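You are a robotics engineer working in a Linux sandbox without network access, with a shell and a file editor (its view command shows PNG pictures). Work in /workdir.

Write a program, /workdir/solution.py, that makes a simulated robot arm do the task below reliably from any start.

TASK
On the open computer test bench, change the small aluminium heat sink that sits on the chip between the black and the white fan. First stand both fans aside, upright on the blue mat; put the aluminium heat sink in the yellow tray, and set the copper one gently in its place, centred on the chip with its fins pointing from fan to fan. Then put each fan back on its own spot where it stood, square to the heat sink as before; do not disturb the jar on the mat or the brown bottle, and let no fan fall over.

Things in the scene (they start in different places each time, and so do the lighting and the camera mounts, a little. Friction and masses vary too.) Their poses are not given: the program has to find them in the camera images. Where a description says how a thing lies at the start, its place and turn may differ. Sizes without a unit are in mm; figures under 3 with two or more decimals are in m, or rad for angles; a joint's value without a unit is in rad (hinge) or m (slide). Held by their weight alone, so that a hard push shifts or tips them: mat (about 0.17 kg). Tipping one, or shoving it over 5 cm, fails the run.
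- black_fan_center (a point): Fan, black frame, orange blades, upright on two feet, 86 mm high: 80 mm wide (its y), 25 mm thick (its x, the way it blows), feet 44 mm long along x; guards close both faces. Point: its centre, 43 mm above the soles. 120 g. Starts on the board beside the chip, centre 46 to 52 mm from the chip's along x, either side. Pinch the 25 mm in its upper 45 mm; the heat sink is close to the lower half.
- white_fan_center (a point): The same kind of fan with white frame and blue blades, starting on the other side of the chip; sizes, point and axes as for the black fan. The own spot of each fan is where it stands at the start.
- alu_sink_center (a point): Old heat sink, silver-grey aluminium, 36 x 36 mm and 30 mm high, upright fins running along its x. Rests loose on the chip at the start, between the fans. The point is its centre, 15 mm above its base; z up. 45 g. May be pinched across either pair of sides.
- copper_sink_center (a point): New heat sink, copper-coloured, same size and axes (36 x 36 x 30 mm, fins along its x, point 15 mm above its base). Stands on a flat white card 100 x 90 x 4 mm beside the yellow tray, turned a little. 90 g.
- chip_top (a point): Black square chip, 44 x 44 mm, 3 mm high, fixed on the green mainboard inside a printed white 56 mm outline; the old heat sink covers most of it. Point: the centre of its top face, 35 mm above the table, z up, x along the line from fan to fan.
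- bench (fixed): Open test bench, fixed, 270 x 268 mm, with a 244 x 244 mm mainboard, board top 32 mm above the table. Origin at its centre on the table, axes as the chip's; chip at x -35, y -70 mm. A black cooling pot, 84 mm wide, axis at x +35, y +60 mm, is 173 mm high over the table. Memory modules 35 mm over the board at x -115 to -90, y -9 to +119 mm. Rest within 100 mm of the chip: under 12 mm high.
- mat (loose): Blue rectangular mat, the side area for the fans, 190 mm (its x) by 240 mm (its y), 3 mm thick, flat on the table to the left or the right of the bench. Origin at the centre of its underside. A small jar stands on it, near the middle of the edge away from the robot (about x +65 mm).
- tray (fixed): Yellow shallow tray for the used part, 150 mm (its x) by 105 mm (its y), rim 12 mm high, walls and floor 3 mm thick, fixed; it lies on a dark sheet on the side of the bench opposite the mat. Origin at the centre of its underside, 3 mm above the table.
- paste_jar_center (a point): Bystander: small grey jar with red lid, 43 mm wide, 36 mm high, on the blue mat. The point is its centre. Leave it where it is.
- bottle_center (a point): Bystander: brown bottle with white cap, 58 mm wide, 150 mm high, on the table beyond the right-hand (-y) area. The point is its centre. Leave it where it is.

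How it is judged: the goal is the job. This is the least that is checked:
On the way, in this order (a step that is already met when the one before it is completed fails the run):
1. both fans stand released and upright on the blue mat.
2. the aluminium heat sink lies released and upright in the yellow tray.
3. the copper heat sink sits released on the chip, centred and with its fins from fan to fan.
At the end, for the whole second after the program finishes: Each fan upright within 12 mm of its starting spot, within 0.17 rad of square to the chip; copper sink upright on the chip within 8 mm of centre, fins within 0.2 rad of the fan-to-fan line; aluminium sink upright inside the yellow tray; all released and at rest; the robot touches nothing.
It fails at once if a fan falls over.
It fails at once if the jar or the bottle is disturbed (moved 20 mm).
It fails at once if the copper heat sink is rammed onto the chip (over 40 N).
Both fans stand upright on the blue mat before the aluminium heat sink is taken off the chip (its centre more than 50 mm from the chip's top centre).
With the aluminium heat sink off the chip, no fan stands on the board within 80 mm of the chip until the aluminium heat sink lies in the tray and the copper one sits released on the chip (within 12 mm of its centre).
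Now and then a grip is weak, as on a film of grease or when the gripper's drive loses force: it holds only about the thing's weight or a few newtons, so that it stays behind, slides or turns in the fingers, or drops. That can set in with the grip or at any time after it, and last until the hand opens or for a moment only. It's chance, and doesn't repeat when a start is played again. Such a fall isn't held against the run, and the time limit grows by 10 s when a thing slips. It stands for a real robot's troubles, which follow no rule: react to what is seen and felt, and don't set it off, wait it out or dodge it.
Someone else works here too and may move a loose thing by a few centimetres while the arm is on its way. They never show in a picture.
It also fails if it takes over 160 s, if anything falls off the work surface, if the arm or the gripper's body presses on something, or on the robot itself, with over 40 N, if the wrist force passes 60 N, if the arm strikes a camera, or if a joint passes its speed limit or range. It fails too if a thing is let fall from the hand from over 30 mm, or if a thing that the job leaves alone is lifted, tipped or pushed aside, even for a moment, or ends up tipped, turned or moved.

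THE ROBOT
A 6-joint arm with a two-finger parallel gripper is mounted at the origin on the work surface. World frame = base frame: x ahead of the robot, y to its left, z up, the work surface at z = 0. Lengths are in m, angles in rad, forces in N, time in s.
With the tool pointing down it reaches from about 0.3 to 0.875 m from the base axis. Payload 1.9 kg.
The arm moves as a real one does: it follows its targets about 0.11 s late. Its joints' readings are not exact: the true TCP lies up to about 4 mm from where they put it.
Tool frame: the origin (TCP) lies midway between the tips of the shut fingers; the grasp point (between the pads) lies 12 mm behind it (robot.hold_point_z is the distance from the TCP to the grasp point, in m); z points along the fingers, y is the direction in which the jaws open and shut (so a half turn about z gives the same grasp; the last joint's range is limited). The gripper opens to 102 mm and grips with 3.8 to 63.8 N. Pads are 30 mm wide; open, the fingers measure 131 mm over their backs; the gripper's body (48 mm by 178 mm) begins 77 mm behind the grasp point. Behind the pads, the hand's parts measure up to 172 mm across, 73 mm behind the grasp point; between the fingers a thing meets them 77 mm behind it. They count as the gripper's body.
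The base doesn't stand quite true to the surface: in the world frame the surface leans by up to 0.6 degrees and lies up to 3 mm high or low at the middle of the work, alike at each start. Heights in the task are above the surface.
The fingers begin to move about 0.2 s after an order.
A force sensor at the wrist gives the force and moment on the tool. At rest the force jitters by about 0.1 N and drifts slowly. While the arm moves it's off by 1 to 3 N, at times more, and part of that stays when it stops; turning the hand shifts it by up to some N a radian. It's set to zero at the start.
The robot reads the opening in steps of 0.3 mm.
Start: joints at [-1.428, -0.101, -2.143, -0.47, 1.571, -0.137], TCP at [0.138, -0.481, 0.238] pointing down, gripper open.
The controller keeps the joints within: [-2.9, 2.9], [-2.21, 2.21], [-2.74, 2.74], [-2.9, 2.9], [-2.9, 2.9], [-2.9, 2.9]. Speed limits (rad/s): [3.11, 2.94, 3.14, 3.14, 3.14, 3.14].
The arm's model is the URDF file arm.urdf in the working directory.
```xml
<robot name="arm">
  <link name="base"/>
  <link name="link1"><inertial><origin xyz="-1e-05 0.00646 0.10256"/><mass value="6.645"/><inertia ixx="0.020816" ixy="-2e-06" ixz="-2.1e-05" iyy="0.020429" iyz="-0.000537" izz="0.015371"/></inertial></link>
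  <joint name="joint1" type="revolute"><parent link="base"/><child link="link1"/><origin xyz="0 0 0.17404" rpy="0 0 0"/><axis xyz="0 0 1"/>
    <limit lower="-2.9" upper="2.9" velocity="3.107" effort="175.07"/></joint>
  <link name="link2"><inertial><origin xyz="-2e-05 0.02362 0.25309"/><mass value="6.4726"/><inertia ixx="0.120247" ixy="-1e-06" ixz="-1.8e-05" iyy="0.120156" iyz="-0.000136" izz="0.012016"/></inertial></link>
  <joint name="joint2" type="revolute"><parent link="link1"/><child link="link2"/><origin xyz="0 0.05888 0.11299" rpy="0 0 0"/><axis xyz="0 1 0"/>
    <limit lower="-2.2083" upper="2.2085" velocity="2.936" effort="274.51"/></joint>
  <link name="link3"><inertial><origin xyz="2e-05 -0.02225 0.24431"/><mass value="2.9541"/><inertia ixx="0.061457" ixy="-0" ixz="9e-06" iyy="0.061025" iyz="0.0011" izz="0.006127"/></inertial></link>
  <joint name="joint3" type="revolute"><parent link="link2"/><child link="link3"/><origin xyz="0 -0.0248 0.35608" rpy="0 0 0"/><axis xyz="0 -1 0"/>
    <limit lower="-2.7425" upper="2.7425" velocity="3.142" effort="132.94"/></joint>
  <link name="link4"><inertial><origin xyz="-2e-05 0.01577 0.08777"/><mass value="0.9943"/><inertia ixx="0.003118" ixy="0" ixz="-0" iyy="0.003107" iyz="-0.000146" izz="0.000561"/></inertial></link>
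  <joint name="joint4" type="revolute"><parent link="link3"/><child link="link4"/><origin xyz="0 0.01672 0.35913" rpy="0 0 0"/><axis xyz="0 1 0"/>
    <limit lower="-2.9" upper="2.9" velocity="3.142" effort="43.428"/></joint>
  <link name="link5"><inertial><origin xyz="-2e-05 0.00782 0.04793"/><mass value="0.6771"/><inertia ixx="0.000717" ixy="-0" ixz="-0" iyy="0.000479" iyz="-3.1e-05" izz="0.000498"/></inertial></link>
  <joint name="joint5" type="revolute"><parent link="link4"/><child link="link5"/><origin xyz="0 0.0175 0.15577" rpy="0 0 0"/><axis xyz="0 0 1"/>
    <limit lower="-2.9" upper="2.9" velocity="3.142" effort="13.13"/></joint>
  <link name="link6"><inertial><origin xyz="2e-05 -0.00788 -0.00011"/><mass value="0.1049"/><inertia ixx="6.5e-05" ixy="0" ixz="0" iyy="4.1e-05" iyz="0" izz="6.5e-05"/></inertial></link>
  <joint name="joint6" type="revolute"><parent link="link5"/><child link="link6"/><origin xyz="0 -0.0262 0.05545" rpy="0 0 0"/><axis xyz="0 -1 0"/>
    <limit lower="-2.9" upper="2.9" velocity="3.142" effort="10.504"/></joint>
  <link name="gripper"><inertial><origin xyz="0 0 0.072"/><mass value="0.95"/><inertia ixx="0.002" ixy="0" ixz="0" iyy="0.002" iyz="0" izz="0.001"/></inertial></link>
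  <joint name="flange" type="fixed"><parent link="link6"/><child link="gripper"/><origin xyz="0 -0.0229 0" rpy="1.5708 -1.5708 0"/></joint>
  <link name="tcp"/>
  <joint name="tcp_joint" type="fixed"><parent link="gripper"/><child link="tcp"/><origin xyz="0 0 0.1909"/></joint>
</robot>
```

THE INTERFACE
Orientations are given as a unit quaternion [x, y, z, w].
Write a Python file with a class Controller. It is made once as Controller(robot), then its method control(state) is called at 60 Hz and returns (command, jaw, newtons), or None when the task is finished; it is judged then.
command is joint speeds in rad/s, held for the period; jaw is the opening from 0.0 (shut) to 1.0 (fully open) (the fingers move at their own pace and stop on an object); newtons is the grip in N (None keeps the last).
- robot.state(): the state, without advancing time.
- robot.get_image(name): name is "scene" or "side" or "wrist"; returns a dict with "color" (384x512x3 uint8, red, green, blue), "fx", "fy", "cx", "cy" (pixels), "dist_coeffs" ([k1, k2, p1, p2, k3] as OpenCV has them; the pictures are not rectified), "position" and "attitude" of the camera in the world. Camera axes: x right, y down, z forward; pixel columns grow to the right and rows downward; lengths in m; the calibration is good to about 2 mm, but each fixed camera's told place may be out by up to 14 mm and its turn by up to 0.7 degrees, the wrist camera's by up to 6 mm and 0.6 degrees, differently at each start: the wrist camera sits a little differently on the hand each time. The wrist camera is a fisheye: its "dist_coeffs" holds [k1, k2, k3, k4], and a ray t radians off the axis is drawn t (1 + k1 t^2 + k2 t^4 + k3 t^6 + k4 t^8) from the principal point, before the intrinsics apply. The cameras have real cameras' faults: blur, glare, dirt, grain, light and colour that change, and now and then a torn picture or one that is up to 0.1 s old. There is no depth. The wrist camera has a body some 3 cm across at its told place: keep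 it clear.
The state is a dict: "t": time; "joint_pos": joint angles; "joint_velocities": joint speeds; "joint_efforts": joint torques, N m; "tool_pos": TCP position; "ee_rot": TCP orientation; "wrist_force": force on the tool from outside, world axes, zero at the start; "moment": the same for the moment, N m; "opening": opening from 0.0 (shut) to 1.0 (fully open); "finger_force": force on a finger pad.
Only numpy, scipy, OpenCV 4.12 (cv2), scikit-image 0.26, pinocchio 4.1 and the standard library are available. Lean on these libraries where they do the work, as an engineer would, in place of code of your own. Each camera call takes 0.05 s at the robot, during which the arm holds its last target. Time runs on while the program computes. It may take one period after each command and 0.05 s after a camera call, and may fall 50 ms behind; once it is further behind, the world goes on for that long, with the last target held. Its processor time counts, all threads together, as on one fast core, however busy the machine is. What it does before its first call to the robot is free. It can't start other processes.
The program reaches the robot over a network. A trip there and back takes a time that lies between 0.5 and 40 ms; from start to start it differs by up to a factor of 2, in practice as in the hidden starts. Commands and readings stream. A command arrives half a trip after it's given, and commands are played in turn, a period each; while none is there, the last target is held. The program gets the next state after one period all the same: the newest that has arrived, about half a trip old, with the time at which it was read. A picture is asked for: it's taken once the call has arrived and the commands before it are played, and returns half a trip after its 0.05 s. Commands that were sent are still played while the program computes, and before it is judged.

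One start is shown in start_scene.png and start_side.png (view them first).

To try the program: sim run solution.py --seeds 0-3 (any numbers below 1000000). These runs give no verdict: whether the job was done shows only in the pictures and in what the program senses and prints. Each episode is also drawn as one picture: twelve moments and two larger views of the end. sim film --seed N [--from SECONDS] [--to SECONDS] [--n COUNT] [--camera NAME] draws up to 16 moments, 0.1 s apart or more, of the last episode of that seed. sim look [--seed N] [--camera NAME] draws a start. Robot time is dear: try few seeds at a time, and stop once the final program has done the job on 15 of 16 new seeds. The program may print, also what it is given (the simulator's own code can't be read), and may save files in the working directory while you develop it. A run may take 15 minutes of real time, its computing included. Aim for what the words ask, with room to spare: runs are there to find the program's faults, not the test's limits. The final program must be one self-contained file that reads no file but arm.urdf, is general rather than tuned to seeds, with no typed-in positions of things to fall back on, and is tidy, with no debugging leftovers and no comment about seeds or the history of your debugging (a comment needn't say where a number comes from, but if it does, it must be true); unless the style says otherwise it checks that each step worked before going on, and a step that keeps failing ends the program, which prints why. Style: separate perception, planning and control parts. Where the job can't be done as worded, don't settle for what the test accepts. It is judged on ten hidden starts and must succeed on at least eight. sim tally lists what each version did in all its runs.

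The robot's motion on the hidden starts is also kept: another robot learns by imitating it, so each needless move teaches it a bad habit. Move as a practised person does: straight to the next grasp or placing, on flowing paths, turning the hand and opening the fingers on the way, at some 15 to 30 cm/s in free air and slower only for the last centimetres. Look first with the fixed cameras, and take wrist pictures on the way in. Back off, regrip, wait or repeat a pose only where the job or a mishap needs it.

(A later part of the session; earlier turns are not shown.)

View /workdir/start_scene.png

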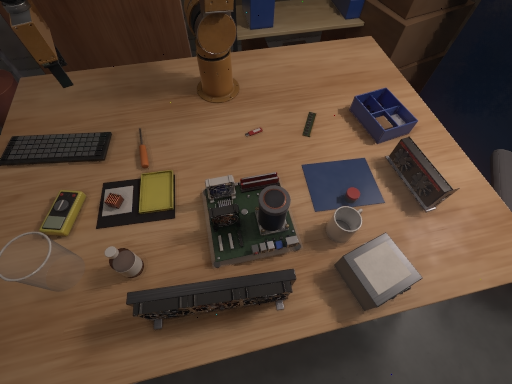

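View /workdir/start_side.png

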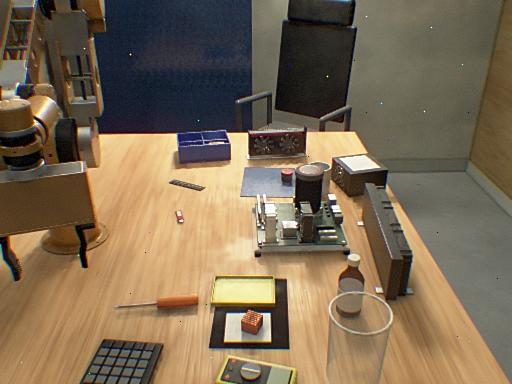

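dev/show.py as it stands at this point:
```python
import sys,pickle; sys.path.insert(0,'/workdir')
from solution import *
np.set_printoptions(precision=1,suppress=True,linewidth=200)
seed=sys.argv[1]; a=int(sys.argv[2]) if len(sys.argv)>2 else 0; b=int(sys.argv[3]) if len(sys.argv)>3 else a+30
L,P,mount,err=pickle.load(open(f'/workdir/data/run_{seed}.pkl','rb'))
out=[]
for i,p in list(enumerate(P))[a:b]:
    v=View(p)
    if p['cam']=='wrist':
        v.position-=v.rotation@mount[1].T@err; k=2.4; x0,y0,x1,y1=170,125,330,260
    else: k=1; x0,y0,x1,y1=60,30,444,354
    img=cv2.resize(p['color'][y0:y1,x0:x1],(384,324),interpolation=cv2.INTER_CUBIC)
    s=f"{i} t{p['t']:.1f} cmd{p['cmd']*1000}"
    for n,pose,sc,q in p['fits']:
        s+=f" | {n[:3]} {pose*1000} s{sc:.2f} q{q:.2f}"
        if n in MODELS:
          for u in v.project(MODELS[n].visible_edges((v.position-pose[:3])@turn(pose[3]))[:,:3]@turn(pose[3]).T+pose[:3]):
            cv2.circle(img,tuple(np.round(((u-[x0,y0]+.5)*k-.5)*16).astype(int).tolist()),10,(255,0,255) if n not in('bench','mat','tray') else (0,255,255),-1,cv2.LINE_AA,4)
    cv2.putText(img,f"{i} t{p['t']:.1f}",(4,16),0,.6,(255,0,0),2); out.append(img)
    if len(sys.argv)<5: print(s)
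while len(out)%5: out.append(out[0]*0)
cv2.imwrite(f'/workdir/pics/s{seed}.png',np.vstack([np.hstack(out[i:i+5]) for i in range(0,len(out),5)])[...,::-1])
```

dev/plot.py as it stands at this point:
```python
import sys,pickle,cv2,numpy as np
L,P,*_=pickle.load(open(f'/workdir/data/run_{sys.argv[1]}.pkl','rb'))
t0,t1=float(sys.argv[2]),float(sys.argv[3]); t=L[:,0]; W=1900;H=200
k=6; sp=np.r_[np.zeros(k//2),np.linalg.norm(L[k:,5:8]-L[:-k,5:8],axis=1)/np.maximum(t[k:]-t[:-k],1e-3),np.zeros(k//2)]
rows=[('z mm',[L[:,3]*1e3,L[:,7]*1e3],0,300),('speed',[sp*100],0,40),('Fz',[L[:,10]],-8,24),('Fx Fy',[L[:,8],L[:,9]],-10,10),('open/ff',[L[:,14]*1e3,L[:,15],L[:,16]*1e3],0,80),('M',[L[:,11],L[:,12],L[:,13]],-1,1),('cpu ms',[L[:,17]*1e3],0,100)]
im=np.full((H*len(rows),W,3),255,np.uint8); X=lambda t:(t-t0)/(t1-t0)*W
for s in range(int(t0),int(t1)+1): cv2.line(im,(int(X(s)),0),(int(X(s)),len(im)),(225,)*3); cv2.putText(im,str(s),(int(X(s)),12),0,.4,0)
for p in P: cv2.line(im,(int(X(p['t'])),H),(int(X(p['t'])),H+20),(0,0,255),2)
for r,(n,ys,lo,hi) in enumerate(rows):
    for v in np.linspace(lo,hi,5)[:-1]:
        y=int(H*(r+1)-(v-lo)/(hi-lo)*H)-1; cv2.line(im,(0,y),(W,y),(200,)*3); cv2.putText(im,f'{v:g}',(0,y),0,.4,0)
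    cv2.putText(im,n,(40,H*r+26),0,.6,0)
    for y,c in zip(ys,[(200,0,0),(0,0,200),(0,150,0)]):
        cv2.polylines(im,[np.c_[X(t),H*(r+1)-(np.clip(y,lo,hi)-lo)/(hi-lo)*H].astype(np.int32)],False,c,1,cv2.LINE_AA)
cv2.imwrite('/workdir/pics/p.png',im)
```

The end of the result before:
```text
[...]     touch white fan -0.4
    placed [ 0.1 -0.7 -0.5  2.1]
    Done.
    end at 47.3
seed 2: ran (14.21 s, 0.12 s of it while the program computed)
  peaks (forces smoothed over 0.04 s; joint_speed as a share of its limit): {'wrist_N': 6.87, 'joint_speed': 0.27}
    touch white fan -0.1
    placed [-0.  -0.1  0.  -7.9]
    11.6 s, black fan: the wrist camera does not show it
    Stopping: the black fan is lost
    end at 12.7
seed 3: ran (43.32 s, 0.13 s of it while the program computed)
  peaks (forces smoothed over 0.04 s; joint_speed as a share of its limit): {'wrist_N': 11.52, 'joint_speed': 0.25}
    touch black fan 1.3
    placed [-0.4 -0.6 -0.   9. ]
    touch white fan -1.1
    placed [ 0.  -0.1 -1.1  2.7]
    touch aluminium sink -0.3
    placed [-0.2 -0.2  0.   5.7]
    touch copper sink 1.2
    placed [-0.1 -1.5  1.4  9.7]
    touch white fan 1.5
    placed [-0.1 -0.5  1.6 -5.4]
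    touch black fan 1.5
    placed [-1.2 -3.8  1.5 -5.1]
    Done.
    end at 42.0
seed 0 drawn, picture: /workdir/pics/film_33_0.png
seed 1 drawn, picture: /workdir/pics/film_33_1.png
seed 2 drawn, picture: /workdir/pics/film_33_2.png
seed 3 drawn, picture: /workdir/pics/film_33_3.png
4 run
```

```bash
cd /workdir; python dev/show.py 2 0 15; python dev/show.py 0 10 25; python dev/plot.py 0 16 30
```

View /workdir/pics/s2.png

View /workdir/pics/p.png

View /workdir/pics/film_33_1.png

```text
0 t0.0 cmd[  138.1  -480.4   238.1 -1291. ] | ben [ 582.1   30.9   -0.  -118.1] s0.51 q0.64 | mat [ 468.6 -334.9   -0.   -58.7] s0.18 q0.51 | mat [534.3 357.5  -0.  -25.4] s0.83 q0.97 | tra [ 470.5 -391.8    0.   -50.9] s0.72 q0.94 | car [ 503.2 -273.8    0.   -62.7] s0.92 q1.00 | cop [ 492.  -259.1    7.  -167.7] s0.69 q0.95 | bot [ 676.6 -337.6   -0.     0. ] s0.60 q0.60 | mug [703.5 340.   -0.   -0. ] s0.79 q1.00
1 t0.0 cmd[  138.1  -480.4   238.1 -1291. ] | fin [  135.   -476.4   234.9 -1294.3] s0.94 q1.00
2 t2.5 cmd[  472.8   -51.4   199.6 -1668.9] | ben [ 582.5   20.2    3.4 -115.6] s0.34 q0.86 | whi [ 489.8  -38.    35.4 -131.3] s0.73 q0.98
3 t2.9 cmd[  489.8   -34.3   164.  -1698. ] | ben [ 582.4   20.2    4.1 -116.1] s0.34 q0.78 | whi [ 490.9  -38.    35.4 -144.6] s0.87 q0.97
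4 t6.6 cmd[  505.7   390.5   118.6 -1599.5] | mat [535.8 352.5   3.4 -32.6] s0.46 q0.95
5 t8.9 cmd[  507.6   408.5   115.2 -1603.4] | whi [507.6 408.4   6.3 -40.6] s0.81 q0.93
6 t10.8 cmd[  583.5   -23.3   199.2 -1681.4] | ben [ 582.    20.3    3.8 -110.9] s0.42 q0.70 | bla [ 591.   -51.2   35.4 -119.6] s0.22 q0.50
7 t11.2 cmd[  588.3   -50.6   166.4 -1686.4] | ben [ 582.2   20.7    4.3 -111.1] s0.41 q0.90 | bla [ 592.2  -49.7   35.4 -111.4] s0.25 q0.70
8 t11.6 cmd[  588.3   -51.    136.5 -1686.4] | ben [ 582.3   20.9    4.  -110. ] s0.37 q0.80 | bla [592.  -48.4  35.4 -74.8] s0.22 q0.46
9 t11.6 cmd[  588.3   -51.    136.5 -1686.4] | ben [ 582.4   21.     3.9 -110.3] s0.37 q0.84 | bla [ 591.9  -51.9   35.4 -114.7] s0.24 q0.54
10 t11.6 cmd[  588.3   -51.    136.5 -1686.4] | ben [ 582.4   20.9    4.  -110.5] s0.38 q0.88 | bla [ 592.4  -47.6   35.4 -140.3] s0.21 q0.59
11 t11.6 cmd[  588.3   -51.    136.5 -1686.4] | ben [ 582.5   20.9    4.  -110.1] s0.38 q0.86 | bla [ 591.6  -51.8   35.4 -123. ] s0.24 q0.61
12 t12.7 cmd[  588.3   -51.    171.2 -1686.4] | ben [ 582.    21.     4.1 -107.4] s0.37 q0.81 | bla [ 591.9  -51.6   35.4 -110.9] s0.24 q0.57
13 t12.7 cmd[  588.3   -51.    171.2 -1686.4] | ben [ 582.    20.9    4.1 -107.3] s0.36 q0.83 | bla [ 592.1  -49.    35.4 -117.7] s0.25 q0.64
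14 t12.7 cmd[  588.3   -51.    171.2 -1686.4] | ben [ 582.    20.9    3.9 -107.2] s0.38 q0.90 | bla [ 592.5  -49.1   35.4 -133.6] s0.22 q0.56
10 t16.2 cmd[  575.5  -130.1   152.2 -1681.7] | ben [ 628.5  -40.6    4.6 -125.7] s0.30 q0.75 | alu [  585.4  -102.1    39.7 -1784.6] s0.63 q0.77
11 t16.5 cmd[  585.6  -103.4   115.8 -1761.1] | ben [ 628.7  -40.     4.3 -123.1] s0.38 q0.85 | alu [  585.4  -102.3    39.7 -3356.5] s0.76 q0.77
12 t19.9 cmd[  585.4  -102.3    84.7 -4927.1] | ben [ 629.   -40.9    1.4 -136.6] s0.24 q0.89 | alu [  584.2  -102.3    39.7 -3351.6] s0.63 q0.84
13 t24.1 cmd[  584.2  -102.3   119.5 -4922.4] | ben [ 629.   -40.9    1.2 -134. ] s0.27 q0.93 | alu [  584.2  -102.6    39.7 -3350.6] s0.95 q0.84
14 t24.1 cmd[  584.2  -102.3   119.5 -4922.4] | ben [ 629.1  -40.9    1.4 -135.1] s0.28 q0.93 | alu [  584.2  -102.6    39.7 -3346.9] s0.93 q0.89
15 t27.0 cmd[  584.2  -102.6   115.1 -1781.5] | ben [ 629.   -40.     3.7 -123.7] s0.41 q0.90 | alu [  585.2  -102.3    39.7 -3346.7] s0.72 q0.68
16 t30.1 cmd[  389.2   192.8    83.4 -1577.2] | tra [396.1 195.5   4.7   3.8] s0.43 q1.00
17 t32.5 cmd[  386.1   195.4    61.6 -1567. ] | alu [  386.7   195.8     8.7 -3139.7] s0.71 q0.79
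18 t33.2 cmd[  411.5   298.4   114.1 -1723.7] | cop [ 421.   318.9    9.7 -168.5] s0.72 q0.74
19 t33.5 cmd[  419.4   321.     85.1 -1749.3] | cop [ 420.8  319.     9.6 -166.8] s0.90 q0.72
20 t36.9 cmd[  581.3   -94.5   109.4 -1699.8]
21 t38.8 cmd[  585.4  -105.     93.  -1698.9] | ben [ 628.5  -40.1    4.1 -122.7] s0.42 q0.82 | cop [ 585.7 -107.3   40.1 -108. ] s1.02 q0.79
22 t39.9 cmd[  515.3  -273.1   170.2 -1567.4] | bla [ 505.2 -296.6    7.5   27.3] s0.56 q0.73
23 t40.2 cmd[  504.9  -297.8   139.4 -1544.7] | bla [ 504.6 -298.2    7.5   26.8] s0.56 q0.82
24 t43.0 cmd[  630.3  -120.1   145.2 -1690.4]
```

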